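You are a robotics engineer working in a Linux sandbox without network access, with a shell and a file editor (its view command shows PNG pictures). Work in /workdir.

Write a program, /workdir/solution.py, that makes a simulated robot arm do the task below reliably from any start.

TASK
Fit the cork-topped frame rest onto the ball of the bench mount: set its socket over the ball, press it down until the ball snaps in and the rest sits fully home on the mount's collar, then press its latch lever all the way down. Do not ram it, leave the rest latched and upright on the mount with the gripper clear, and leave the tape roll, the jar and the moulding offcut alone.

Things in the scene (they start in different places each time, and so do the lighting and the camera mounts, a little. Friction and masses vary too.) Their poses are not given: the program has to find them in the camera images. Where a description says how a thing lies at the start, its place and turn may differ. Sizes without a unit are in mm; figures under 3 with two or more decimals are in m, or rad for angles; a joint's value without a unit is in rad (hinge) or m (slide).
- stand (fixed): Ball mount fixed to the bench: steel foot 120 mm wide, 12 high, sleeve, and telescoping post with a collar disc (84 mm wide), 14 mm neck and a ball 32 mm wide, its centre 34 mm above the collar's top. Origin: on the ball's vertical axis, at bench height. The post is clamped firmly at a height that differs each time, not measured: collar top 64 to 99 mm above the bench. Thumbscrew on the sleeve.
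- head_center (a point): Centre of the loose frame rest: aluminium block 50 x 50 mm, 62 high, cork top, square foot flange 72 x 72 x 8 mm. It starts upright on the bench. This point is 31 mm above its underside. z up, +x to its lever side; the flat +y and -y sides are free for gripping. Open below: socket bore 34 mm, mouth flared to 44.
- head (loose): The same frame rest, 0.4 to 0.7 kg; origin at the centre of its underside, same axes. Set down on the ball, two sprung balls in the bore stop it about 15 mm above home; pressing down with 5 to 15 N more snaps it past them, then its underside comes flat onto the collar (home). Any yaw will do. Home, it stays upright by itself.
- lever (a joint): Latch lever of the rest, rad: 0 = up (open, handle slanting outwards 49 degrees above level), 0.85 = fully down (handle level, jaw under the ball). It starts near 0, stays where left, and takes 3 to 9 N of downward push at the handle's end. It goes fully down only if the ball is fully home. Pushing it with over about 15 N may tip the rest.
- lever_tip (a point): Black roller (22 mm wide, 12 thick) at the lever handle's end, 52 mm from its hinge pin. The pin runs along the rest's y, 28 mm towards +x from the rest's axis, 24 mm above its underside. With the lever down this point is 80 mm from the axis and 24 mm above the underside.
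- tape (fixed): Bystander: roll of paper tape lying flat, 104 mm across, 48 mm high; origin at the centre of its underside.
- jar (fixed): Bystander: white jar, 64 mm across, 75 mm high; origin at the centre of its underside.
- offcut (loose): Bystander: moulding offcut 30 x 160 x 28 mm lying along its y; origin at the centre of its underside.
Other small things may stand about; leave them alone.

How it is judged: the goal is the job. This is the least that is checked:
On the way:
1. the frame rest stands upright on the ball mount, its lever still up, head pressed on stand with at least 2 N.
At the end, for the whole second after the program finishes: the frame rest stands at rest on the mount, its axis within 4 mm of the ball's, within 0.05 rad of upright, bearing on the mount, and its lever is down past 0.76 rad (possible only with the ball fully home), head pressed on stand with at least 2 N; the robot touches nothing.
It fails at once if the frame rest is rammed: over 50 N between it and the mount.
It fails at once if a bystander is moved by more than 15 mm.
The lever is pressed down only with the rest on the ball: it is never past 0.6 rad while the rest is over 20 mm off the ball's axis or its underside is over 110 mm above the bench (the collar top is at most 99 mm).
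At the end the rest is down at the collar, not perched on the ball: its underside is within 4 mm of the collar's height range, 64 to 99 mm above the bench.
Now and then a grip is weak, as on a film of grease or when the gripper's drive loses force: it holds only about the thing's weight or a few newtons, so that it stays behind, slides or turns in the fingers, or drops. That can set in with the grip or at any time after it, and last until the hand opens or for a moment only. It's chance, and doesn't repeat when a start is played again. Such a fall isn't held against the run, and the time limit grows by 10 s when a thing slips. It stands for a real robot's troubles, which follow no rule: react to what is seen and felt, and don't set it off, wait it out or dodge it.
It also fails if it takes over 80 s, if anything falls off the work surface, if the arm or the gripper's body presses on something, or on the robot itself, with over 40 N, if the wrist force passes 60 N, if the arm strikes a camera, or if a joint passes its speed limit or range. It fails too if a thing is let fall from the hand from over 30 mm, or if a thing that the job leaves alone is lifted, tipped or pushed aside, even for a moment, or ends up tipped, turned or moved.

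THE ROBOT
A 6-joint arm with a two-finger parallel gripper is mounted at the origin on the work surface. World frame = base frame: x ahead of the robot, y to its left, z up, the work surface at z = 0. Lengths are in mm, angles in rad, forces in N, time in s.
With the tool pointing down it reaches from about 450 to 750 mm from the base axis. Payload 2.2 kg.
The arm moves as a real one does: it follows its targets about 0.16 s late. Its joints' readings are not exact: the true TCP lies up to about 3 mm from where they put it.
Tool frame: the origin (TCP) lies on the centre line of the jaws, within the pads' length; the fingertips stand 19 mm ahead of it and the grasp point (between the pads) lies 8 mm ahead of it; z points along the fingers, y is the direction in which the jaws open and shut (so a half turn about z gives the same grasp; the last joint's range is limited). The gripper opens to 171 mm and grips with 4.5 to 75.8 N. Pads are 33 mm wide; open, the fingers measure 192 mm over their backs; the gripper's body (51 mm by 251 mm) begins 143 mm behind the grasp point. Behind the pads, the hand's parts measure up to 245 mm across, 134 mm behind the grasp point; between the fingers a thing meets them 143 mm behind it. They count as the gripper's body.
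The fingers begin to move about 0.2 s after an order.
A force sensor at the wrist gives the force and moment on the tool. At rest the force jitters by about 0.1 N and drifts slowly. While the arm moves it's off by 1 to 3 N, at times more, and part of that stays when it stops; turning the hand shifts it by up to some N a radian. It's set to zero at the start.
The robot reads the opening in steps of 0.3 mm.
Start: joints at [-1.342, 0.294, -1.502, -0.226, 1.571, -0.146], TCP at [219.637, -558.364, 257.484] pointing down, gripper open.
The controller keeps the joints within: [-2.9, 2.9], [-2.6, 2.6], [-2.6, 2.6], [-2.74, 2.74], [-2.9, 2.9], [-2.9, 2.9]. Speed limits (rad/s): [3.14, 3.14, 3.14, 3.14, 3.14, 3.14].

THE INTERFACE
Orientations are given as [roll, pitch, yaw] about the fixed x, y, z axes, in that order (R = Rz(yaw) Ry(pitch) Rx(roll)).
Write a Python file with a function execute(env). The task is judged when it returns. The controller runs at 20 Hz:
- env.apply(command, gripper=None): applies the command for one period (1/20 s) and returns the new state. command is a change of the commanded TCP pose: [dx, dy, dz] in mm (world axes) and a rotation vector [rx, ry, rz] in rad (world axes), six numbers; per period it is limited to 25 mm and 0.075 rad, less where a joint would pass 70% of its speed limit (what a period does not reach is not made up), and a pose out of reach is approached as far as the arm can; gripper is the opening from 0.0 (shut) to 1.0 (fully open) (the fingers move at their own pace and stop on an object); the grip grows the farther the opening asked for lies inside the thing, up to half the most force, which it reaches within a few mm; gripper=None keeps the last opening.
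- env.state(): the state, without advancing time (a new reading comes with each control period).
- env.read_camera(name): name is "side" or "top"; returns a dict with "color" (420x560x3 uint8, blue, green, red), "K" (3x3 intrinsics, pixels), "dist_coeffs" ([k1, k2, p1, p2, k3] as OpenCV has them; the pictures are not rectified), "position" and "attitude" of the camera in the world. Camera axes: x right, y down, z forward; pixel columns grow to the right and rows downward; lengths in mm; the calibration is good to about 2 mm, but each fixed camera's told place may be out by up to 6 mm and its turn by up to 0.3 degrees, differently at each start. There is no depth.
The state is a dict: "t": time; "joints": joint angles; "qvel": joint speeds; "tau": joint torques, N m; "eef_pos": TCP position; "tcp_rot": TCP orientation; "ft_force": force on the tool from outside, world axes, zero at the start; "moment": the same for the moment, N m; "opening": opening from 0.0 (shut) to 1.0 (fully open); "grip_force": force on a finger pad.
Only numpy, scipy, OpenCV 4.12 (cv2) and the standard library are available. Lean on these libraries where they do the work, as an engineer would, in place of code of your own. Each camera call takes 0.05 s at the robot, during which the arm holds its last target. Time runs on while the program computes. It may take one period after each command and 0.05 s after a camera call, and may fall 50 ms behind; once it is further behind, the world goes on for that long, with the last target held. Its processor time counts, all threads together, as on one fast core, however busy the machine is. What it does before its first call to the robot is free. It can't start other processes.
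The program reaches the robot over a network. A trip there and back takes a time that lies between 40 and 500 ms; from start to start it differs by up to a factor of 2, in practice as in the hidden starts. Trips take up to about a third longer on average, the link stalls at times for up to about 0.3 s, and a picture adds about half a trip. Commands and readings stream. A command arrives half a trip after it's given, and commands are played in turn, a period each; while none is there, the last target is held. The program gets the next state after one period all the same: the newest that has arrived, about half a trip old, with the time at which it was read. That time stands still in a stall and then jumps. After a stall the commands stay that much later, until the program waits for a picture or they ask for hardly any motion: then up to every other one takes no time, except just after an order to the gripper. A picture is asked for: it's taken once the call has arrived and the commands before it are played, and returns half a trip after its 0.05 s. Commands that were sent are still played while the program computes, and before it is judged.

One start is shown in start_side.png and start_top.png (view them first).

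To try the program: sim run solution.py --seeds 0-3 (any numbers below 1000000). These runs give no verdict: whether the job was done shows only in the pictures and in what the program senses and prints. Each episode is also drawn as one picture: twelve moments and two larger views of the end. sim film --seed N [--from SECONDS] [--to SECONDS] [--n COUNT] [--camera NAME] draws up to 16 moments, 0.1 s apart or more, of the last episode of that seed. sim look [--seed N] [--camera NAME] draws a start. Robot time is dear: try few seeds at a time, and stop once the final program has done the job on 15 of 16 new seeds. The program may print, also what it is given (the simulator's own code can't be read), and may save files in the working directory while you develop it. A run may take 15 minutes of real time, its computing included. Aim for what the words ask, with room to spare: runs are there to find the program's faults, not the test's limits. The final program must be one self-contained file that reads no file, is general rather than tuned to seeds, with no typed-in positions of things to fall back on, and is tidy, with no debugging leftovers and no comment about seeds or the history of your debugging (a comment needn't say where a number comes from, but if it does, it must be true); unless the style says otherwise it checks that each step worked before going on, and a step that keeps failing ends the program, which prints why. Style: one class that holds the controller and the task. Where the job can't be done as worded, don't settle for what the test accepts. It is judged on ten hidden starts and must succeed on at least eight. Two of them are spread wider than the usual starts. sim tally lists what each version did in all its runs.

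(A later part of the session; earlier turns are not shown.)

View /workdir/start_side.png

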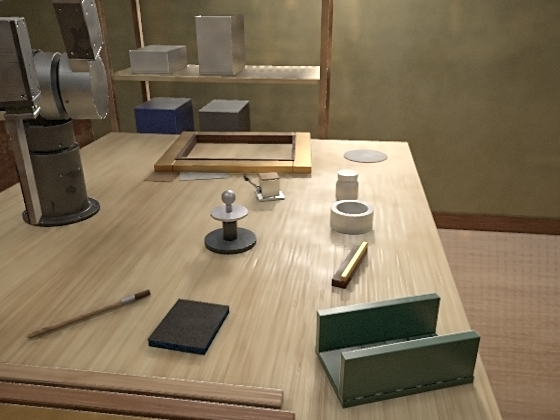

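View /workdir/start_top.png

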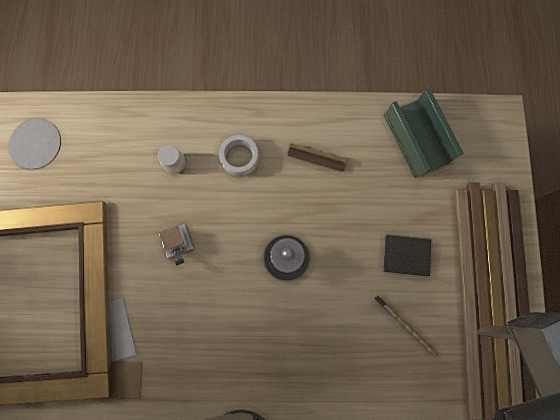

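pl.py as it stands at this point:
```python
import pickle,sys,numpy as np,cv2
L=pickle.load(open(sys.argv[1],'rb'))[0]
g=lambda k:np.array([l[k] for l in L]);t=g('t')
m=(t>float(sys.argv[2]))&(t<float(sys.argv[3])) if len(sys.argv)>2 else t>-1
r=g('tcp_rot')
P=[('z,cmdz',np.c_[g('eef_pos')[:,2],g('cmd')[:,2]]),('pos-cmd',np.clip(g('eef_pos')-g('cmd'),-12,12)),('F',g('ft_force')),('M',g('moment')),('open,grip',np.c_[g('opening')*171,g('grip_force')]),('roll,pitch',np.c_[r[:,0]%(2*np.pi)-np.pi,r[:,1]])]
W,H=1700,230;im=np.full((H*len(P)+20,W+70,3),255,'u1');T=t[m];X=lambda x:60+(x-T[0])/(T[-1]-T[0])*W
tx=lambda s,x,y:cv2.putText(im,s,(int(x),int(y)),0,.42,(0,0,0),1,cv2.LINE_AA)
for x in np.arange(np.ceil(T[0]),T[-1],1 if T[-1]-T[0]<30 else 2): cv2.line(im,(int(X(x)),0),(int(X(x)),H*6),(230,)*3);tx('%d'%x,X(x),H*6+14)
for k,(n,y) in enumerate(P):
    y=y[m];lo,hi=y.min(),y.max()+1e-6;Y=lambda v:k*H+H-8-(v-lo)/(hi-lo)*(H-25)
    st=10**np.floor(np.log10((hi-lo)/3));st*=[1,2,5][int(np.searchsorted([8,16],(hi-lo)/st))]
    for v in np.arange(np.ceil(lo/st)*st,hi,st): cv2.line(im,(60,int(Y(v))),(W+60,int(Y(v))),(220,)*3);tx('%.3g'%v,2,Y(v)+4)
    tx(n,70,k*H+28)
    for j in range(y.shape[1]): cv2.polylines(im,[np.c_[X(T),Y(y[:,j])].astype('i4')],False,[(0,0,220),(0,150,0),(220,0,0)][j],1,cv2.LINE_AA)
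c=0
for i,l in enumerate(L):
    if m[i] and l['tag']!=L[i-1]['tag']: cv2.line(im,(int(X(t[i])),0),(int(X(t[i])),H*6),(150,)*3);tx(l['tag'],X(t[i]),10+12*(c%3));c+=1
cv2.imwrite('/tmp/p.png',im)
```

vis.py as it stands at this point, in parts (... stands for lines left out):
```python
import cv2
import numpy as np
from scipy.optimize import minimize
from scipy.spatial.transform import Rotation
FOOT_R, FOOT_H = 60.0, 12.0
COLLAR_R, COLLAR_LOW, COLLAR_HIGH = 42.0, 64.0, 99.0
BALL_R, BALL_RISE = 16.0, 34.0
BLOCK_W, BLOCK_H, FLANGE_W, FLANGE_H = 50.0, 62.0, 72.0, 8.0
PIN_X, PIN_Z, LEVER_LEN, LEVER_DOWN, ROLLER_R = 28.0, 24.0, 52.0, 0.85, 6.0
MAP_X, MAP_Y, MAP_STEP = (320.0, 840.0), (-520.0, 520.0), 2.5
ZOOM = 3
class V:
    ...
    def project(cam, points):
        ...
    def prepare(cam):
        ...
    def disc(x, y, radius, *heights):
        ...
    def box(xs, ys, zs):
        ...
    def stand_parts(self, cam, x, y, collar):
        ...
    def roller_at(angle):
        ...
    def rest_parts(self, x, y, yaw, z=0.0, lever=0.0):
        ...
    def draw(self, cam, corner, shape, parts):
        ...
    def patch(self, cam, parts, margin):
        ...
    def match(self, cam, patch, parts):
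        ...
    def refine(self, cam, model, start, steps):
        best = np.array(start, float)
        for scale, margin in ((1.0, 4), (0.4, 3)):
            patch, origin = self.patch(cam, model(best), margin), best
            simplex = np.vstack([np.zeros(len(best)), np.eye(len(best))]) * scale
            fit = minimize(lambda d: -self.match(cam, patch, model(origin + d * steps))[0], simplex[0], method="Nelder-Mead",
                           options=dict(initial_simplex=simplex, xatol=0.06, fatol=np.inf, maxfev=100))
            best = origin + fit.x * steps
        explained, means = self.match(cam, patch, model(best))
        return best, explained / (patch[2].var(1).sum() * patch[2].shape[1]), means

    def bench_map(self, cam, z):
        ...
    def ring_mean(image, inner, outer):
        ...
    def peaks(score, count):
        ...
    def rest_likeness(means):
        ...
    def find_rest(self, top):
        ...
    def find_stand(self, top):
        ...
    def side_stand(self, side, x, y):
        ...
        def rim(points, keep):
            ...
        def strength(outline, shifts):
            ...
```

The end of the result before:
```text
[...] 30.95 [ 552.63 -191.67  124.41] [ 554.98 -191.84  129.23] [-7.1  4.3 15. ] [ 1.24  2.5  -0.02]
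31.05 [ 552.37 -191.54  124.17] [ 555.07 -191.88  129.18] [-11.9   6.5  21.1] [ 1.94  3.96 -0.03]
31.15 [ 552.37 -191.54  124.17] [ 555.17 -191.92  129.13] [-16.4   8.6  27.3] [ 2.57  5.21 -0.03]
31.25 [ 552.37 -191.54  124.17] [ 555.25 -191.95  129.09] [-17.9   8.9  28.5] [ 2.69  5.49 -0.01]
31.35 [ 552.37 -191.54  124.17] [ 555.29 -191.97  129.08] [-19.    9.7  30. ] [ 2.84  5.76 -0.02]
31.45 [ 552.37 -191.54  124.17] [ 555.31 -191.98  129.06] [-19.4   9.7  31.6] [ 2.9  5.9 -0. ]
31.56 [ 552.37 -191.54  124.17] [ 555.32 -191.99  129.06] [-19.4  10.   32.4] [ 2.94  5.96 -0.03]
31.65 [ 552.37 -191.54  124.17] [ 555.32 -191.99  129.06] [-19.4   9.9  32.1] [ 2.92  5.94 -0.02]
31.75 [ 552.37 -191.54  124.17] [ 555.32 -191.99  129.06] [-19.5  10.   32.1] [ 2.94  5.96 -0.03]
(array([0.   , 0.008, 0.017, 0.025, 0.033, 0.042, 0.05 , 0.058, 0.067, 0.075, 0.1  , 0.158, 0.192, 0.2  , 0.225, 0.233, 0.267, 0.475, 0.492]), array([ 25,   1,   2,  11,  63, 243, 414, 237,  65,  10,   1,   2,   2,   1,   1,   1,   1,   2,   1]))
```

```bash
cd /workdir; cat > solution.py <<'E'
"""Fit the frame rest onto the ball mount and latch it.  Units: mm, rad, N, s."""
from collections import deque

import cv2
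import numpy as np
from scipy.optimize import minimize
from scipy.spatial.transform import Rotation

# The mount and the rest
FOOT_R, FOOT_H = 60.0, 12.0
COLLAR_R, COLLAR_LOW, COLLAR_HIGH = 42.0, 64.0, 99.0
BALL_R, BALL_RISE = 16.0, 34.0
BLOCK_W, BLOCK_H, FLANGE_W, FLANGE_H = 50.0, 62.0, 72.0, 8.0
PIN_X, PIN_Z, LEVER_LEN, LEVER_DOWN, ROLLER_R = 28.0, 24.0, 52.0, 0.85, 6.0
PERCH = 15.0                # the sprung balls stop the rest this far above home

# The robot
DT = 0.05
MAX_OPENING = 171.0
TIP = 19.0                  # fingertips ahead of the TCP
# Give of the arm in mm/N along (outward, sideways, up): pressing down also swings the tool outward.
COMPLIANCE = np.array([[0.22, 0.0, 0.2], [0.0, 0.2, 0.0], [0.2, 0.0, 0.28]])
UP = np.array([0.0, 0.0, 1.0])

# The job
GRIP_Z = 44.0               # TCP above the rest's underside; the pads are then just above its middle
CLEAR_OPENING, GRIP_OPENING = 84.0, 35.0
TRAVEL_Z = 230.0
SEAT_FORCE = 24.0           # more than the heaviest rest plus the stiffest snap
LATCH_FORCE = 11.5          # more than the stiffest lever, less than what tips the rest

# The pictures
MAP_X, MAP_Y, MAP_STEP = (320.0, 840.0), (-520.0, 520.0), 2.5
ZOOM = 3


class Failure(Exception):
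    """The job cannot go on."""


class Setback(Exception):
    """The rest is not in the hand; it has to be found again."""


class RestFitter:
    """Vision, arm control and the steps of the job."""

    def __init__(self, env):
        self.env = env
        self.state = env.state()
        self.readings = deque([self.state], maxlen=40)
        self.pos = np.array(self.state["eef_pos"], float)                # commanded pose
        self.rot = Rotation.from_euler("xyz", self.state["tcp_rot"])
        self.park = self.pos.copy(), self.state["tcp_rot"][2]
        self.holding = False
        self.stand = None                                                # x, y of the ball's axis
        self.collar = None                                               # height of the collar's top
        self.camera_shift = np.zeros(2)                                  # correction to the top camera

    # ---------------------------------------------------------------- the job

    def run(self):
        top = self.picture("top")
        self.locate_stand(top, self.picture("side"))
        axis, lever_yaw, underside = self.mount_rest(top)
        for _ in range(3):
            if underside is None:
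                underside = self.press_cork(axis, lever_yaw)
            if self.press_lever(axis, lever_yaw, underside):
                print("Done: the rest is home and latched.")
                return
            underside = None
        raise Failure("the lever does not go fully down")

    def mount_rest(self, top):
        """Get the rest onto the ball.

        Returns its axis, its lever's direction and the height of its underside (None if not known to be home).
        """
        for _ in range(4):
            pose = self.find_rest_on_mount(top)
            if pose is not None:
                return self.stand, pose[2], None
            pose = self.find_rest_on_bench(top)
            try:
                self.pick(pose)
                lever_yaw = self.carry(pose[2])
                axis, underside = self.seat()
                return axis, lever_yaw, underside
            except Setback as setback:
                print(f"Looking again: {setback}.")
                self.release()
                self.rise(TRAVEL_Z)
                self.move(*self.park)
                top = self.picture("top")
        raise Failure("the rest keeps getting out of the hand")

    def pick(self, pose):
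        x, y, lever_yaw = pose
        yaw = self.hand_yaw(pose, lever_yaw)
        self.move((x, y, TRAVEL_Z), yaw, opening=CLEAR_OPENING)
        self.settle()
        self.anchor()
        zero = self.force()
        self.move((x, y, GRIP_Z + BLOCK_H), yaw)
        self.move((x, y, GRIP_Z), yaw, speed=70, zero=zero)
        self.settle()
        if not self.set_opening(GRIP_OPENING, lambda width: width < BLOCK_W + 4 and self.state["grip_force"] > 1):
            raise Setback("the fingers did not close on the block")
        self.hold(0.2)
        self.holding = True

    def carry(self, lever_yaw):
        """Bring the rest over the ball, turned as little as keeps its lever within easy reach."""
        def out_of_reach(turn):
            tip = self.stand + (PIN_X + LEVER_LEN) * self.heading(lever_yaw + turn)[:2]
            return max(abs(np.linalg.norm(tip) - 595) - 135, 0)

        turn = min(np.linspace(-2, 2, 41), key=lambda t: out_of_reach(t) + abs(t))
        # High enough to clear the ball even if the rest has slid down to the fingertips.
        height = self.collar + BALL_RISE + BALL_R + BLOCK_H + TIP
        self.rise(height)
        self.move((*self.stand, height), self.yaw() + turn)
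        self.settle()
        return lever_yaw + turn

    def seat(self):
        """Lower the socket over the ball, press it home and let go."""
        home = self.collar + GRIP_Z
        ball_top = BALL_RISE + BALL_R

        def speed(z):
            return np.interp(z - home, (PERCH + 5, PERCH + 12, ball_top + 2, ball_top + 8), (4, 8, 8, 15))

        for _ in range(3):
            zero, zero_moment = self.force(), self.state["moment"]
            stopped = self.press(zero, SEAT_FORCE, speed, floor=home - 26)
            if stopped and 8 < self.height() - home < 30:
                stopped = self.press(zero, SEAT_FORCE + 7, speed, floor=home - 26)
            if not stopped:
                raise Failure("the rest went down without meeting the mount")
            gap = self.height() - home
            if gap < 30:
                break
            # The underside stands on the ball, and the moment tells on which side.
            towards = np.cross(UP, self.state["moment"] - zero_moment)
            self.rise(self.height() + 12)
            self.move(self.pos + 9 * towards / np.linalg.norm(towards), self.yaw())
            self.settle()
        else:
            raise Failure("the socket does not find the ball")
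        seated = np.array(self.state["eef_pos"])
        self.move(seated - UP, self.yaw())
        self.release()
        print(f"Seated {gap:+.1f} mm from the collar height seen.")
        return seated[:2], seated[2] - GRIP_Z if abs(gap) < 4.5 else None

    def press_cork(self, axis, lever_yaw):
        """Press the rest home with the shut fingers; returns the height of its underside."""
        home = self.collar + BLOCK_H + TIP
        self.shut_fingers_over((*axis, home + PERCH + 10), lever_yaw)
        if not self.press(self.force(), SEAT_FORCE - 4, lambda z: 4.0, floor=home - 10):
            raise Failure("the rest is not on the mount")
        gap = self.height() - home
        if gap > 8:
            self.rise(self.height() + 30)
            raise Failure(f"the rest stays {gap:.0f} mm above the collar")
        return self.collar + gap

    def press_lever(self, axis, lever_yaw, underside):
        """Follow the roller down its arc with the shut fingers; True if it ends level."""
        bottom = underside + PIN_Z + ROLLER_R + TIP
        travel = LEVER_LEN * np.sin(LEVER_DOWN)

        def arc(z):
            rise = np.clip(z - bottom, 0, travel)
            return (PIN_X + np.sqrt(LEVER_LEN ** 2 - rise ** 2)) * self.heading(lever_yaw)

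        def speed(z):
            return np.interp(z - bottom, (3, 9), (2.5, 8))

        start = bottom + travel + 9
        self.shut_fingers_over(np.r_[axis, start] + arc(start), lever_yaw)
        stopped = self.press(self.force(), LATCH_FORCE, speed, floor=bottom - 9, eagerness=0.8, path=arc)
        gap = self.height() - bottom
        print(f"Lever stopped {gap:+.1f} mm from level.")
        self.rise(underside + BLOCK_H + TIP + 45)
        self.settle()
        return stopped and gap < 4

    def shut_fingers_over(self, point, lever_yaw):
        safe = max(point[2], self.collar + BLOCK_H + TIP + 12)
        self.rise(safe)
        self.move((point[0], point[1], max(safe, self.pos[2])), self.hand_yaw(point, lever_yaw, self.yaw()))
        if not self.set_opening(0, lambda width: width < 3):
            raise Failure("the fingers do not shut")
        self.move(point, self.yaw())
        self.settle()

    def release(self):
        self.holding = False
        if not self.set_opening(CLEAR_OPENING, lambda width: width > CLEAR_OPENING - 8):
            raise Failure("the fingers do not open")

    @staticmethod
    def heading(yaw):
        return np.array([np.cos(yaw), np.sin(yaw), 0.0])

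    @staticmethod
    def hand_yaw(point, lever_yaw, present=None):
        """Of the two hand yaws in line with the lever: the present one if it is in line, else the one easiest on the wrist."""
        if present is not None and abs(np.sin(lever_yaw - present)) < 0.01:
            return present
        bearing = np.arctan2(point[1], point[0])
        return bearing + (lever_yaw - bearing + np.pi / 2) % np.pi - np.pi / 2

    # ---------------------------------------------------------------- arm control

    def step(self, shift=(0, 0, 0), turn=(0, 0, 0), opening=None):
        """Play one period; True if a new reading came."""
        self.pos = self.pos + shift
        self.rot = Rotation.from_rotvec(turn) * self.rot
        self.state = self.env.apply(np.r_[shift, turn], None if opening is None else opening / MAX_OPENING)
        fresh = self.state["t"] > self.readings[-1]["t"]
        if fresh:
            self.readings.append(self.state)
        if self.holding and self.width() < BLOCK_W - 6:
            raise Setback("the rest slipped out of the fingers")
        return fresh

    def recent(self, key, seconds):
        return np.array([s[key] for s in self.readings if s["t"] >= self.state["t"] - seconds])

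    def force(self, seconds=0.22):
        return self.recent("ft_force", seconds).mean(0)

    def is_still(self, seconds, tolerance):
        track = self.recent("eef_pos", seconds)
        return len(track) > 0.7 * seconds / DT and np.ptp(track, axis=0).max() < tolerance

    def height(self):
        return self.state["eef_pos"][2]

    def width(self):
        return self.state["opening"] * MAX_OPENING

    def yaw(self):
        return self.rot.as_euler("xyz")[2]

    def hold(self, seconds):
        for _ in range(round(seconds / DT)):
            self.step()

    def settle(self):
        self.hold(0.4)
        for _ in range(80):
            if self.is_still(0.3, 0.25) and np.linalg.norm(self.state["eef_pos"] - self.pos) < 15:
                return
            self.step()
        raise Failure("the arm does not come to its target")

    def anchor(self):
        """Commands are relative: with the arm free and at rest, take its reading for the commanded pose."""
        self.pos = np.array(self.state["eef_pos"], float)
        self.rot = Rotation.from_euler("xyz", self.state["tcp_rot"])

    def set_opening(self, opening, reached):
        self.step(opening=opening)
        for _ in range(60):
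            if reached(self.width()):
                return True
            self.step()
        return False

    def move(self, target, yaw, speed=420.0, opening=None, zero=None):
        """Minimum-jerk move round the base, ending pointing down.  Given a zero force, it backs off from a touch."""
        start, end = (np.array([np.hypot(p[0], p[1]), np.arctan2(p[1], p[0]), p[2]]) for p in (self.pos, target))
        length = np.linalg.norm((end - start) * (1, max(start[0], end[0]), 1))
        # Yaw is counted from the bearing, so that the last joint never goes the long way round.
        present = self.yaw()
        twist = [(a - p[1] + np.pi) % (2 * np.pi) - np.pi + p[1] for a, p in ((present, start), (yaw, end))]
        tilt = (Rotation.from_euler("xyz", (np.pi, 0, present)) * self.rot.inv()).as_rotvec()
        seconds = max(1.9 * length / speed, np.sqrt(length / 150), 1.9 * abs(twist[1] - twist[0]) / 1.2, 0.25)
        u = np.linspace(0, 1, int(seconds / DT) + 2)
        level = Rotation.from_rotvec(tilt) * self.rot
        for share in (u ** 3 * (10 - 15 * u + 6 * u ** 2))[1:]:
            radius, bearing, z = start + share * (end - start)
            rot = Rotation.from_rotvec(UP * share * (twist[1] - twist[0])) * Rotation.from_rotvec(tilt * (share - 1)) * level
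            self.step(radius * self.heading(bearing) + z * UP - self.pos, (rot * self.rot.inv()).as_rotvec(), opening)
            opening = None
            if zero is not None and self.force(0.07)[2] - zero[2] > 8:
                self.step(UP * np.clip(self.height() + 5 - self.pos[2], 0, 20))
                raise Setback("the fingers met something on the way down")

    def rise(self, z):
        if z > self.pos[2]:
            self.move((self.pos[0], self.pos[1], z), self.yaw())

    def press(self, zero, goal, speed, floor, eagerness=0.3, path=None):
        """Go down at speed(z), yielding sideways, until the tool stands still under the goal force.

        path(z) is a sideways offset to follow on the way.  Returns False on reaching the floor or timing out.
        """
        outward = self.heading(np.arctan2(self.pos[1], self.pos[0]))
        frame = np.array([outward, np.cross(UP, outward), UP])
        compliance = frame.T @ COMPLIANCE @ frame
        fresh = True
        for _ in range(round(25 / DT)):
            force = self.force(0.07) - zero
            if self.force(0.4)[2] - zero[2] > goal and self.is_still(0.5, 0.4):
                return True
            if self.height() < floor:
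                break
            shift = np.zeros(3)
            if fresh:
                limit = speed(self.pos[2] + compliance[2, 2] * max(force[2], 0))
                rate = np.clip(eagerness * (goal + 3 - force[2]), -4, limit)
                # Whatever the link's delay, little unplayed travel is ever under way.
                under_way = self.height() - compliance[2] @ force - self.pos[2]
                if under_way > 0.55 * limit:
                    rate = min(rate, 0)
                # Against a firm stop, moving inward as well keeps the force vertical.
                shift = -rate * DT * (UP + 0.75 * np.clip((force[2] - 9) / 4, 0, 1) * outward)
                if path is not None:
                    shift += path(self.pos[2] + shift[2]) - path(self.pos[2])
                sideways = force * (1, 1, 0)
                sideways *= max(1 - 1.0 / (np.linalg.norm(sideways) + 1e-9), 0)
                shift += compliance @ sideways * DT / 0.6
            fresh = self.step(shift)
        return False

    # ---------------------------------------------------------------- finding things

    def locate_stand(self, top, side):
        tone = self.bench_map(top, 40)
        grey = np.clip(-tone[..., 2], 0, 0.5) + np.clip(-tone[..., 0], 0, 0.5)
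        blob = self.ring_mean(grey, 0, FOOT_R - 5) - self.ring_mean(grey, FOOT_R + 8, FOOT_R + 25)

        def fit(start, collar):
            xy, quality, tones = self.refine(top, lambda p: self.stand_parts(top, *p, collar), start, (4, 4))
            foot_light, collar_light = tones[2, 0], tones[4, 0]
            return quality * min(collar_light - foot_light, -foot_light), xy

        fits = [fit(start, (COLLAR_LOW + COLLAR_HIGH) / 2) for start in self.peaks(blob, 4)]
        score, xy = max(fits, key=lambda f: f[0])
        if score < 0.08:
            raise Failure("the ball mount is not to be seen")
        side_xy, collar = self.fit_stand_edges(side, xy)
        self.collar = float(np.clip(collar, COLLAR_LOW, COLLAR_HIGH))
        xy = fit(xy, self.collar)[1]
        # Across the side camera's line of sight the two cameras are equally good: meet halfway.
        across = np.cross(UP, np.r_[xy, 0] - side["position"])[:2]
        self.camera_shift = 0.5 * across * (across @ (side_xy - xy)) / (across @ across)
        self.stand = xy + self.camera_shift
        print(f"Mount at {self.stand.round(1)}, collar {self.collar:.1f} mm high.")

    def fit_stand_edges(self, side, xy):
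        """Place and collar height at which the rims of foot, collar and ball lie on edges of the side picture."""
        colour = cv2.cvtColor(side["color"].astype(np.float32) / 255, cv2.COLOR_BGR2Lab) * np.float32([1, 2, 2])

        def rim(points, visible):
            uv = self.project(side, points)
            along = np.roll(uv, -1, 0) - np.roll(uv, 1, 0)
            normal = along[:, ::-1] * (1, -1) / np.linalg.norm(along, axis=1, keepdims=True)
            return points[visible], normal[visible]

        def strength(points, normal, shifts):
            uv = self.project(side, points + shifts[:, None])
            a, b = (cv2.remap(colour, (uv + k * normal).astype(np.float32), None, cv2.INTER_LINEAR) for k in (-0.8, 0.8))
            contrast = np.linalg.norm(a - b, axis=2)
            return (contrast / (contrast + 15)).mean(1)

        away = xy - side["position"][:2]
        far = self.disc(0, 0, 1, 0)[:, :2] @ away / np.linalg.norm(away)
        ball = self.stand_parts(side, *xy, 0)[-1]
        foot = [rim(self.disc(*xy, FOOT_R, 0), far < 0.1), rim(self.disc(*xy, FOOT_R, FOOT_H), far < 0.9)]
        head = [rim(self.disc(*xy, COLLAR_R, 0), far > -0.1), rim(self.disc(*xy, COLLAR_R, -5), far < 0.1),
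                rim(ball, ball[:, 2] > BALL_RISE - 13)]
        best = np.array([0, 0, (COLLAR_LOW + COLLAR_HIGH) / 2])
        for reach, count in (((22, 36, 21), (23, 19, 22)), ((2, 4, 2), (7, 7, 7))):
            axes = [b + np.linspace(-r, r, n) for b, r, n in zip(best, reach, count)]
            grid = np.stack(np.meshgrid(*axes, indexing="ij"), -1).reshape(-1, 3)
            score = sum(strength(*r, grid) for r in head)
            score += np.repeat(sum(strength(*r, grid[::count[2]] * (1, 1, 0)) for r in foot), count[2])
            best = grid[score.argmax()]
        return xy + best[:2], best[2]

    def find_rest_on_bench(self, top):
        tone = self.bench_map(top, BLOCK_H)
        warm = np.clip(tone[..., 1] + tone[..., 2], -1, 0.4)
        grey = np.clip(-tone[..., 2] - 0.15, 0, 0.4)
        blob = np.clip(self.ring_mean(warm, 0, 22) + 0.2, 0, None) * self.ring_mean(grey, 28, 48)
        fits = [self.fit_rest(top, start, 0) for start in self.peaks(blob, 4)]
        score, pose = max(fits, key=lambda f: f[0] * (f[1][0] > MAP_X[0]))
        if score < 0.5:
            raise Failure("the rest is not to be seen standing upright")
        pose[:2] += self.camera_shift
        print(f"Rest at {pose[:2].round(1)}, lever towards {pose[2]:.2f} rad.")
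        return pose

    def find_rest_on_mount(self, top):
        xy, z = self.stand - self.camera_shift, self.collar + PERCH / 2
        parts = self.rest_parts(*xy, 0, z)
        cork = self.match(top, self.patch(top, parts, 1), parts)[1][4]
        if cork[1] + cork[2] < 0:
            return None
        return self.fit_rest(top, xy, z)[1]

    def fit_rest(self, top, xy, z):
        """Score and pose (x, y, lever direction) of an upright rest near xy with its underside at z."""
        def model(pose):
            return self.rest_parts(*pose, z)

        def likeness(tones):
            flange, cork, roller = tones[1], tones[4], tones[5]
            return min(-flange[2], 0.45) + min(cork[1] + cork[2], 0.4) - roller[0] - np.abs(roller[1:]).mean()

        patch = self.patch(top, [self.disc(*xy, 80, z, z + BLOCK_H)], 0)
        grid = [(xy[0] + dx, xy[1] + dy, yaw) for dx, dy in ((0, 0), (5, 0), (-5, 0), (0, 5), (0, -5))
                for yaw in np.linspace(-np.pi, np.pi, 28, endpoint=False)]
        start = max(grid, key=lambda pose: likeness(self.match(top, patch, model(pose))[1]))
        pose, quality, tones = self.refine(top, model, start, (3, 3, 0.1))
        return quality * likeness(tones), pose

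    # ---------------------------------------------------------------- models: convex parts in drawing order

    @staticmethod
    def disc(x, y, radius, *heights):
        a = np.linspace(0, 2 * np.pi, 32, endpoint=False)
        return np.vstack([np.c_[x + radius * np.cos(a), y + radius * np.sin(a), np.full(32, z)] for z in heights])

    @staticmethod
    def box(xs, ys, zs):
        return np.array([(x, y, z) for x in xs for y in ys for z in zs], float)

    def stand_parts(self, cam, x, y, collar):
        """Foot, its top, sleeve, collar, ball."""
        centre = np.array([x, y, collar + BALL_RISE])
        facing = np.linalg.svd((centre - cam["position"])[None])[2][1:]
        return [self.disc(x, y, FOOT_R, 0, FOOT_H), self.disc(x, y, FOOT_R, FOOT_H), self.disc(x, y, 16, FOOT_H, collar),
                self.disc(x, y, COLLAR_R, collar - 3, collar), centre + self.disc(0, 0, BALL_R, 0)[:, :2] @ facing]

    def rest_parts(self, x, y, yaw, z):
        """Flange, lever handle (up), block, cork, roller."""
        flange, block = (-FLANGE_W / 2, FLANGE_W / 2), (-BLOCK_W / 2, BLOCK_W / 2)
        tip_x, tip_z = PIN_X + LEVER_LEN * np.cos(LEVER_DOWN), PIN_Z + LEVER_LEN * np.sin(LEVER_DOWN)
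        handle = np.vstack([self.box([px], (-7, 7), (pz - 2, pz + 2)) for px, pz in ((PIN_X, PIN_Z), (tip_x, tip_z))])
        parts = [self.box(flange, flange, (0, FLANGE_H)), handle, self.box(block, block, (FLANGE_H, BLOCK_H)),
                 self.box(block, block, [BLOCK_H]), self.disc(tip_x, tip_z, ROLLER_R, -11, 11)[::4, [0, 2, 1]]]
        turn = Rotation.from_rotvec(UP * yaw).as_matrix()
        return [part @ turn.T + (x, y, z) for part in parts]

    # ---------------------------------------------------------------- picture tools

    def picture(self, name):
        """A camera reading plus its tone: lightness and two kinds of redness, relative to the wood around."""
        cam = dict(self.env.read_camera(name))
        cam["R"] = Rotation.from_euler("xyz", cam["attitude"]).as_matrix()
        image = cam["color"]
        small = cv2.medianBlur(cv2.resize(image, None, fx=0.25, fy=0.25, interpolation=cv2.INTER_AREA), 27)
        wood = cv2.resize(cv2.GaussianBlur(small.astype(np.float32), (0, 0), 2), image.shape[1::-1])
        b, g, r = cv2.split(image / (wood + 1))
        light = (b + g + r) / 3
        cam["tone"] = cv2.merge([np.minimum(light, 1.6) - 1, 5 * (r - g) / (light + 0.3), 3 * (r - b) / (light + 0.3)])
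        return cam

    @staticmethod
    def project(cam, points):
        """Pixels of world points (any leading shape); much faster on big grids than cv2.projectPoints."""
        local = (points - cam["position"]) @ cam["R"]
        x, y = local[..., 0] / local[..., 2], local[..., 1] / local[..., 2]
        k1, k2, p1, p2, k3 = cam["dist_coeffs"]
        r2 = x * x + y * y
        scale = 1 + r2 * (k1 + r2 * (k2 + r2 * k3)) + 2 * (p1 * y + p2 * x)
        return np.stack([x * scale + p2 * r2, y * scale + p1 * r2], -1) * np.diag(cam["K"])[:2] + cam["K"][:2, 2]

    def bench_map(self, cam, z):
        x, y = np.meshgrid(np.arange(*MAP_X, MAP_STEP), np.arange(*MAP_Y, MAP_STEP), indexing="ij")
        uv = self.project(cam, np.dstack([x, y, np.full_like(x, z)])).astype(np.float32)
        return cv2.remap(cam["tone"], uv, None, cv2.INTER_LINEAR)

    @staticmethod
    def ring_mean(image, inner, outer):
        n = int(outer / MAP_STEP) + 1
        radius = np.hypot(*np.mgrid[-n:n + 1, -n:n + 1]) * MAP_STEP
        kernel = ((radius >= inner) & (radius <= outer)).astype(np.float32)
        return cv2.filter2D(image, -1, kernel / kernel.sum())

    @staticmethod
    def peaks(score, count):
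        rows, cols = np.nonzero(score == cv2.dilate(score, np.ones((21, 21), np.uint8)))
        order = np.argsort(-score[rows, cols])[:count]
        return np.c_[MAP_X[0] + rows[order] * MAP_STEP, MAP_Y[0] + cols[order] * MAP_STEP]

    def draw(self, cam, corner, shape, parts):
        """Enlarged label image of the parts; 0 is the background."""
        labels = np.zeros(shape, np.uint8)
        uv = np.round((self.project(cam, np.vstack(parts)) - corner) * ZOOM * 16).astype(np.int32)
        for label, points in enumerate(np.split(uv, np.cumsum([len(p) for p in parts])[:-1]), 1):
            cv2.fillConvexPoly(labels, cv2.convexHull(points), label, cv2.LINE_8, 4)
        return labels

    def patch(self, cam, parts, margin):
        """The enlarged pixels within margin of the parts: corner, mask and tones."""
        uv = self.project(cam, np.vstack(parts))
        corner = np.floor(uv.min(0)) - margin
        size = (np.ceil(uv.max(0)) + margin - corner).astype(int) * ZOOM
        tone = cv2.warpAffine(cam["tone"], np.c_[np.eye(2) / ZOOM, corner], tuple(size),
                              flags=cv2.INTER_LINEAR | cv2.WARP_INVERSE_MAP, borderMode=cv2.BORDER_REPLICATE)
        outside = (self.draw(cam, corner, tone.shape[:2], parts) == 0).astype(np.uint8)
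        near = cv2.distanceTransform(outside, cv2.DIST_L2, 3) <= margin * ZOOM
        return corner, near, np.ascontiguousarray(tone[near].T, float)

    def match(self, cam, patch, parts):
        """The variance that one flat tone per part explains in the patch, and those tones."""
        corner, near, tone = patch
        labels = self.draw(cam, corner, near.shape, parts)[near].astype(np.intp)
        count = np.bincount(labels, minlength=len(parts) + 1) + 1e-6
        tones = np.array([np.bincount(labels, channel, len(count)) for channel in tone]).T / count[:, None]
        share = count / count.sum()
        return (share @ (tones - share @ tones) ** 2).sum(), tones

    def refine(self, cam, model, start, steps):
        """Best parameters of a model, the share of the variance it explains, and its parts' tones."""
        best = np.array(start, float)
        for scale, margin in ((1.0, 4), (0.4, 3)):
            patch, origin = self.patch(cam, model(best), margin), best
            simplex = np.vstack([np.zeros(len(best)), np.eye(len(best))]) * scale
            fit = minimize(lambda d: -self.match(cam, patch, model(origin + d * steps))[0], simplex[0], method="Nelder-Mead",
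                           options=dict(initial_simplex=simplex, xatol=0.06, fatol=np.inf, maxfev=100))
            best = origin + fit.x * steps
        explained, tones = self.match(cam, patch, model(best))
        return best, explained / patch[2].var(1).sum(), tones


def execute(env):
    try:
        RestFitter(env).run()
    except Failure as failure:
        print(f"Stopped: {failure}.")
E
cat > dev_tail.py <<'E'


import pickle, sys, time, os
def execute(env):
    L=[];I=[];box=[]
    class Proxy:
        def state(s): return env.state()
        def read_camera(s,n):
            c=env.read_camera(n);I.append((n,c));return c
        def apply(s,c,g=None):
            st=env.apply(c,g);f=sys._getframe();names=[]
            while f: names.append(f.f_code.co_name);f=f.f_back
            tag='/'.join([n for n in names if n in('pick','carry','seat','press_cork','press_lever','press','release')][::-1])
            L.append(dict(st,cmd=box[0].pos.copy(),tag=tag));return st
    box.append(RestFitter(Proxy()))
    try: box[0].run()
    except Failure as e: print('Stopped:',e)
    finally:
        os.makedirs('logs',exist_ok=True);pickle.dump((L,I),open('logs/new%d.pkl'%time.time_ns(),'wb'))
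E
cat > dev.sh <<'E'
# usage: dev.sh seeds...
cat ${SRC:-solution.py} dev_tail.py > dev.py
for s in "$@"; do sim run dev.py --seeds $s-$s | grep -v '^1 run\|printed:' | sed 's/(forces smoothed.*limit)//'; mv logs/new*.pkl logs/$s.pkl; python3 summ.py logs/$s.pkl; done
E
cat > summ.py <<'E'
import pickle,sys,numpy as np,itertools
L=pickle.load(open(sys.argv[1],'rb'))[0];o=[]
for k,g in itertools.groupby(L,lambda l:l['tag']):
    g=list(g)
    if k.endswith('/press'):
        F=np.array([l['ft_force'] for l in g]);F=F-F[0];d=g[-1]['eef_pos']-g[0]['eef_pos']
        o.append('%s %.1f-%.1fs Fz %.1f lat %.1f |F| %.1f dxy %s'%(k,g[0]['t'],g[-1]['t'],F[:,2].max(),np.linalg.norm(F[:,:2],axis=1).max(),np.linalg.norm(F,axis=1).max(),d[:2].round(1)))
print('   >>',' | '.join(o))
E
cat > tv2.py <<'E'
import pickle,time,numpy as np,solution as S
class E:
    def __init__(s,d):s.d=d
    def state(s):return dict(eef_pos=np.zeros(3),tcp_rot=np.zeros(3))
    def read_camera(s,n):return s.d[n][0]
for i in range(16):
    r=S.RestFitter(E(pickle.load(open(f'data/p{i}.pkl','rb'))));t=time.process_time()
    top=r.picture('top');r.locate_stand(top,r.picture('side'));print(i,r.find_rest_on_mount(top));r.find_rest_on_bench(top);print(round(time.process_time()-t,2))
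E
OMP_NUM_THREADS=1 python3 tv2.py | paste - - - - && bash dev.sh 9 && python3 pl.py logs/9.pkl
```

View /tmp/p.png

```text
Mount at [ 529.  -279.8], collar 95.8 mm high.	0 None	Rest at [627.6 237.5], lever towards 1.67 rad.	1.0
Mount at [523.1  79. ], collar 64.0 mm high.	1 None	Rest at [ 516.5 -202.1], lever towards 2.62 rad.	0.83
Mount at [449.8 -97.3], collar 86.5 mm high.	2 None	Rest at [609.3  88.4], lever towards 2.75 rad.	0.75
Mount at [471.6  62.2], collar 65.8 mm high.	3 None	Rest at [ 570.2 -320.2], lever towards 0.50 rad.	0.75
Mount at [ 585.  -135.5], collar 82.5 mm high.	4 None	Rest at [668.  123.9], lever towards -2.47 rad.	0.75
Mount at [542.8  37.9], collar 98.5 mm high.	5 None	Rest at [666.9 -63.8], lever towards 2.49 rad.	0.86
Mount at [524.6 -94. ], collar 67.8 mm high.	6 None	Rest at [581.8 213.8], lever towards -1.43 rad.	0.8
Mount at [515.6 143.8], collar 82.5 mm high.	7 None	Rest at [ 651.9 -101.4], lever towards 0.81 rad.	0.89
Mount at [ 548.3 -190.4], collar 79.2 mm high.	8 None	Rest at [554.2 188.3], lever towards -0.51 rad.	0.77
Mount at [531.7 238.4], collar 79.2 mm high.	9 None	Rest at [591.5 -80.4], lever towards -1.56 rad.	0.84
Mount at [ 502.1 -258.5], collar 97.2 mm high.	10 None	Rest at [574.6  89.4], lever towards 1.74 rad.	0.82
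Mount at [ 491.3 -222.4], collar 86.5 mm high.	11 None	Rest at [582.1 299.3], lever towards -3.00 rad.	0.76
Mount at [588.3  73.4], collar 93.8 mm high.	12 None	Rest at [443.9 -57.2], lever towards 0.37 rad.	0.79
Mount at [510.1 109.3], collar 99.0 mm high.	13 None	Rest at [587.6 -80.7], lever towards -0.58 rad.	0.81
Mount at [665.2 244. ], collar 82.5 mm high.	14 None	Rest at [469.1 -88.1], lever towards 2.15 rad.	0.8
Mount at [500.7 -93.7], collar 95.8 mm high.	15 None	Rest at [585.2  64.3], lever towards 1.47 rad.	0.78
seed 9: ran (44.88 s, 0.86 s of it while the program computed)
  peaks : {'wrist_N': 43.45, 'joint_speed': 0.29}
    Mount at [531.7 238.4], collar 79.2 mm high.
    Rest at [591.5 -80.4], lever towards -1.56 rad.
    Seated +0.0 mm from the collar height seen.
    Lever stopped -3.4 mm from level.
    Done: the rest is home and latched.
seed 9 drawn, picture: /workdir/pics/film_18_9.png
   >> seat/press 12.8-27.6s Fz 32.7 lat 21.1 |F| 38.9 dxy [ 0.6 -1.5] | press_lever/press 31.8-41.6s Fz 15.2 lat 5.5 |F| 15.8 dxy [  2.6 -22.2]
```

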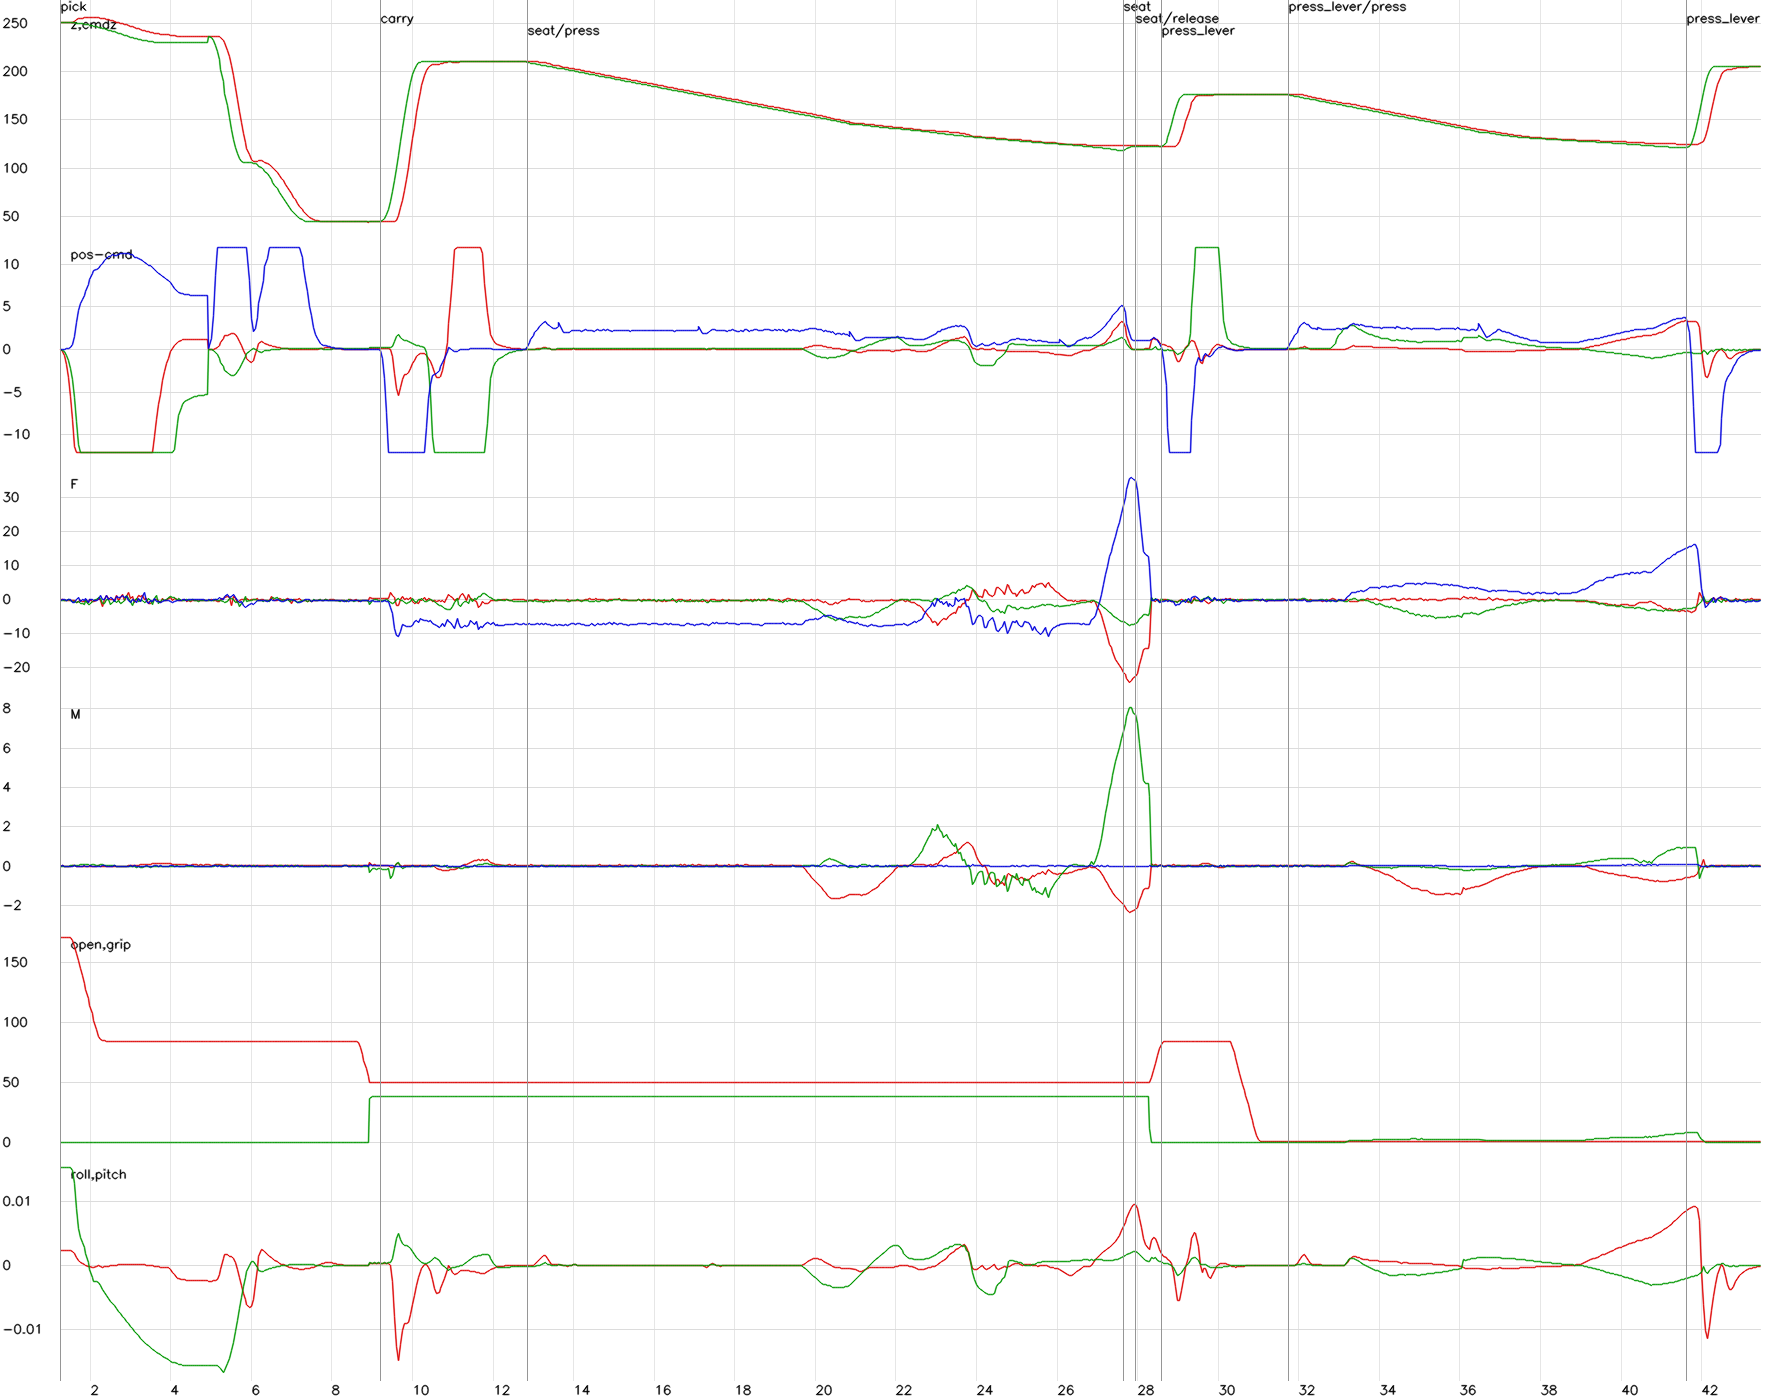

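```bash
cd /workdir; python3 - <<'E'
import pickle,numpy as np
np.set_printoptions(suppress=True)
L=pickle.load(open('logs/9.pkl','rb'))[0]
for l in L[::2]:
    if 26.6<l['t']<28.2 or 38.4<l['t']<42: print(round(l['t'],2),l['cmd'].round(2),l['eef_pos'].round(2),l['ft_force'].round(1))
E
```

View /workdir/pics/film_18_9.png

```text
26.65 [531.61 236.34 122.83] [531.49 236.78 124.15] [-0.2 -0.7 -7. ]
26.76 [531.61 236.34 122.43] [531.54 236.77 123.76] [-0.3 -0.4 -7.3]
26.85 [531.61 236.34 122.03] [531.56 236.76 123.43] [-0.9 -0.2 -5.6]
26.95 [531.61 236.34 121.63] [531.9  236.76 123.42] [-0.8 -0.4 -4.6]
27.05 [531.6  236.34 121.22] [532.08 236.79 123.36] [-3.2 -1.2 -0.7]
27.15 [531.51 236.32 120.74] [532.2  236.82 123.31] [-6.7 -2.1  4.5]
27.25 [531.13 236.18 120.15] [532.28 236.85 123.27] [-10.8  -3.2   9.7]
27.35 [530.56 235.99 119.52] [532.33 236.87 123.23] [-14.1  -4.1  14.3]
27.45 [529.97 235.81 118.9 ] [532.37 236.89 123.21] [-17.4  -5.3  18.8]
27.55 [529.35 235.62 118.31] [532.38 236.89 123.2 ] [-19.3  -6.1  22.9]
27.65 [529.16 235.58 118.18] [532.37 236.9  123.2 ] [-21.3  -6.4  27.9]
27.73 [530.71 236.22 120.12] [532.36 236.9  123.2 ] [-23.   -7.   32.5]
27.85 [532.25 236.85 122.05] [532.33 236.9  123.21] [-23.7  -7.2  36.1]
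27.95 [532.37 236.9  122.2 ] [532.31 236.89 123.23] [-22.6  -6.9  35. ]
28.05 [532.37 236.9  122.2 ] [532.36 236.89 123.24] [-18.9  -5.5  25.9]
28.15 [532.37 236.9  122.2 ] [532.41 236.9  123.24] [-14.6  -4.4  14.3]
38.44 [533.58 154.18 129.31] [533.56 154.39 130.14] [ 0.  -0.1  1.6]
38.55 [533.58 154.18 129.06] [533.56 154.35 129.87] [-0.1 -0.2  1.8]
38.64 [533.58 154.18 128.81] [533.57 154.33 129.64] [-0.3 -0.1  1.9]
38.75 [533.58 154.17 128.56] [533.59 154.3  129.39] [-0.2 -0.3  1.8]
38.84 [533.58 154.17 128.31] [533.61 154.27 129.19] [-0.2 -0.1  2.2]
38.95 [533.58 154.17 128.06] [533.64 154.24 128.94] [-0.4 -0.1  2.5]
39.05 [533.58 154.17 127.81] [533.67 154.21 128.73] [-0.6 -0.3  2.9]
39.15 [533.58 154.17 127.56] [533.81 154.17 128.62] [-0.3 -0.4  3.4]
39.25 [533.58 154.17 127.31] [533.91 154.11 128.48] [-0.6 -0.8  4.2]
39.35 [533.58 154.17 127.06] [534.   154.03 128.31] [-0.6 -0.8  5. ]
39.46 [533.58 154.17 126.81] [534.09 153.95 128.12] [-1.  -1.3  5.6]
39.55 [533.57 154.16 126.55] [534.18 153.89 127.99] [-1.2 -1.1  5.8]
39.65 [533.56 154.14 126.28] [534.28 153.82 127.84] [-1.1 -1.7  6.5]
39.75 [533.54 154.11 126.01] [534.38 153.75 127.69] [-1.4 -1.6  6.7]
39.85 [533.52 154.08 125.73] [534.47 153.66 127.53] [-1.4 -1.8  7. ]
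39.96 [533.49 154.05 125.45] [534.56 153.57 127.34] [-1.7 -1.8  7.5]
40.04 [533.46 154.01 125.16] [534.62 153.48 127.18] [-1.3 -1.9  7.5]
40.15 [533.43 153.97 124.88] [534.7  153.36 126.97] [-1.4 -2.2  7.9]
40.24 [533.4  153.92 124.59] [534.75 153.27 126.79] [-1.7 -2.3  8. ]
40.33 [533.37 153.87 124.29] [534.81 153.15 126.59] [-1.6 -2.6  7.9]
40.45 [533.34 153.81 124.  ] [534.86 153.   126.29] [-0.8 -2.4  7.9]
40.56 [533.32 153.76 123.72] [534.93 152.88 126.08] [-0.8 -2.4  8.2]
40.65 [533.3  153.7  123.44] [534.95 152.75 125.86] [-0.9 -3.   7.9]
40.76 [533.29 153.63 123.15] [534.98 152.6  125.57] [-0.4 -2.9  8. ]
40.86 [533.27 153.57 122.88] [535.08 152.58 125.45] [-1.1 -2.9  9.4]
40.95 [533.24 153.49 122.58] [535.18 152.56 125.36] [-1.6 -3.2 10.1]
41.05 [533.14 153.4  122.27] [535.29 152.54 125.26] [-2.4 -3.3 11.1]
41.15 [532.99 153.28 121.95] [535.41 152.53 125.16] [-2.8 -3.1 12. ]
41.24 [532.81 153.17 121.67] [535.52 152.51 125.08] [-3.  -3.2 12.6]
41.35 [532.64 153.05 121.44] [535.62 152.5  124.99] [-3.  -3.  13.3]
41.45 [532.51 152.96 121.27] [535.68 152.49 124.91] [-3.3 -2.7 14.2]
41.55 [532.41 152.87 121.16] [535.71 152.47 124.85] [-3.2 -2.5 14.8]
41.63 [532.37 152.84 121.34] [535.71 152.46 124.81] [-3.2 -2.6 15.2]
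41.75 [532.37 152.84 125.99] [535.7  152.44 124.76] [-3.6 -2.4 15.6]
41.85 [532.37 152.84 138.77] [535.68 152.42 124.73] [-3.1 -2.3 16.2]
41.94 [532.37 152.84 157.92] [534.95 152.4  125.05] [ 2.2 -1.   9.5]
```

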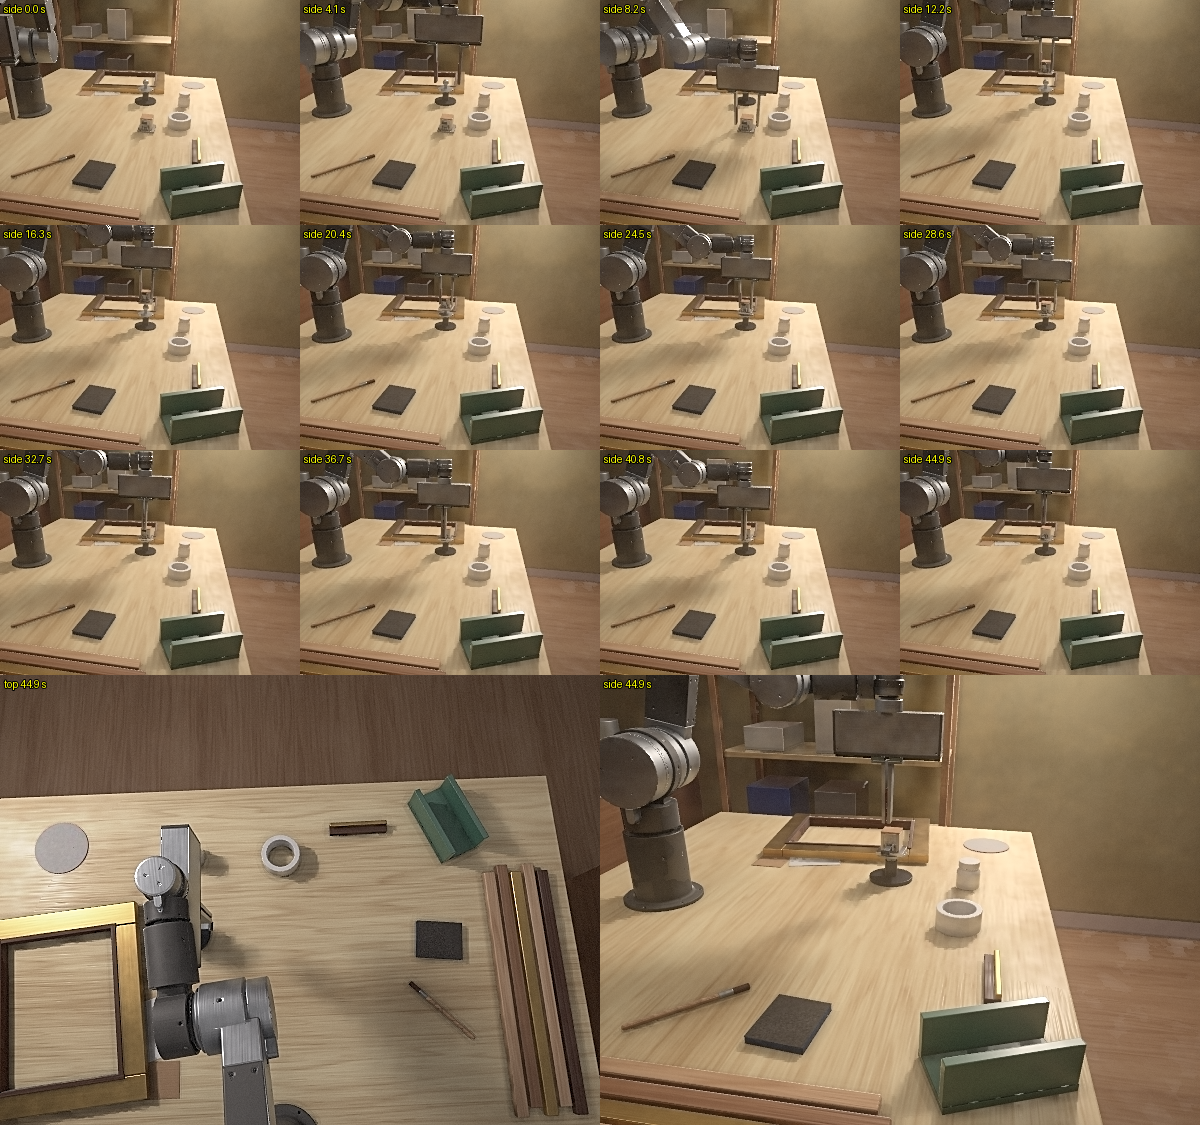

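```bash
cd /workdir; cat > ps.py <<'E'
import numpy as np,itertools
def run(Ct,delay,v,goal=23,firm=3,g=.2,ratio=.8,creep=.25,cz=.2,tau=.6,old=False):
    Ct=np.array(Ct);K=np.linalg.inv(Ct);cmd=np.array([0,6.]);eq=cmd.copy();H=[(np.zeros(2),eq.copy())]*30;pk=0;n=int(round(delay/.05));fs=[]
    for i in range(300):
        f,x=H[-1-n];fs.append(f[1])
        if np.mean(fs[-8:])>goal and len(fs)>8 and i>t0+10: 
            for k in range(n): pk=max(pk,np.linalg.norm(H[-1-k][0]))
            return pk,(i-t0)*.05
        if f[1]<.5:t0=i
        if old:
            rate=np.clip(.3*(27-f[1]),-4,v);s=-rate*np.array([.75*np.clip((f[1]-9)/4,0,1),1])
        else:
            w=np.clip((f[1]-firm)/2,0,1)
            push=np.clip(g*(goal+3-f[1]),-4,v)
            s=-(1-w)*v*np.array([0,1])-w*push*np.array([ratio,1])
        if x[1]-np.array([.2,.28])@f-cmd[1]>.55*v: s*=0 if s[1]<0 else 1
        s=s+np.array([.22,cz])*np.sign(f[0])*max(abs(f[0])-1,0)/tau
        cmd=cmd+s*.05;eq=eq+(cmd-eq)*.35
        if eq[1]>0: F=np.zeros(2);X=eq.copy();st=eq[0]
        else: X=np.array([st,0]);F=K@(X-eq);F=F if F[1]>0 else F*0
        H.append((F,X));pk=max(pk,np.linalg.norm(F))
    return pk,99
Cs=[[[.22,.2],[.2,.23]],[[.22,.2],[.2,.25]],[[.22,.21],[.21,.3]],[[.22,.185],[.185,.2]]]
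for name,kw in [('old',dict(old=True,goal=24)),('a',{}),('cz.15',dict(cz=.15)),('cz.17 r.9',dict(cz=.17,ratio=.9)),('cz.17 g.15',dict(cz=.17,g=.15)),('cz.17 r.7',dict(cz=.17,ratio=.7))]:
  for v in (2,3.5):
    print(name,v,' | '.join(' '.join('%.0f/%.1f'%run(C,d,v,**kw) for C in Cs) for d in (.15,.3,.55)))
E
python3 ps.py
```

```text
old 2 29/0.9 26/1.4 25/3.1 34/0.8 | 37/0.8 29/1.2 26/3.8 42/0.8 | 47/0.9 31/1.3 26/4.9 55/0.8
old 3.5 39/0.6 32/0.8 25/1.8 43/0.6 | 54/0.6 42/0.7 31/1.1 59/0.6 | 68/0.6 51/0.8 33/1.1 74/0.6
a 2 25/1.4 24/2.3 24/4.2 29/1.0 | 29/0.9 25/2.2 24/4.5 35/0.8 | 39/0.9 28/2.8 24/5.2 45/0.8
a 3.5 32/0.6 24/1.3 24/3.2 37/0.6 | 47/0.6 34/0.7 24/3.1 51/0.6 | 60/0.6 44/0.8 31/1.1 65/0.6
cz.15 2 24/2.2 24/3.0 24/4.2 25/1.8 | 30/2.1 25/2.6 24/4.4 30/2.1 | 37/0.9 39/3.2 28/6.0 40/0.8
cz.15 3.5 29/1.9 24/2.4 24/3.2 31/0.6 | 44/0.6 32/0.8 24/2.7 47/0.6 | 57/0.6 42/0.8 37/3.1 61/0.6
cz.17 r.9 2 24/2.6 24/3.4 24/5.2 24/1.8 | 27/2.3 24/2.9 24/5.2 29/0.9 | 37/0.9 30/3.4 25/6.7 40/0.8
cz.17 r.9 3.5 29/2.1 24/2.7 24/4.0 32/0.6 | 44/0.6 32/0.8 24/3.7 47/0.6 | 57/0.6 42/0.8 30/3.4 61/0.6
cz.17 g.15 2 24/2.4 24/3.2 23/4.9 24/1.8 | 27/2.3 24/2.9 24/5.1 30/0.8 | 38/0.9 32/3.2 25/6.5 41/0.8
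cz.17 g.15 3.5 30/2.2 24/2.8 24/4.3 32/0.6 | 44/0.6 32/0.8 24/3.8 47/0.6 | 58/0.6 42/0.8 31/3.3 61/0.6
cz.17 r.7 2 25/1.8 24/2.2 24/3.5 24/1.2 | 28/2.1 26/2.3 24/3.9 31/0.8 | 39/0.9 36/3.2 27/6.0 42/0.8
cz.17 r.7 3.5 31/0.7 24/1.9 24/2.8 34/0.6 | 46/0.6 33/0.7 25/2.7 49/0.6 | 59/0.6 43/0.8 34/3.2 63/0.6
```

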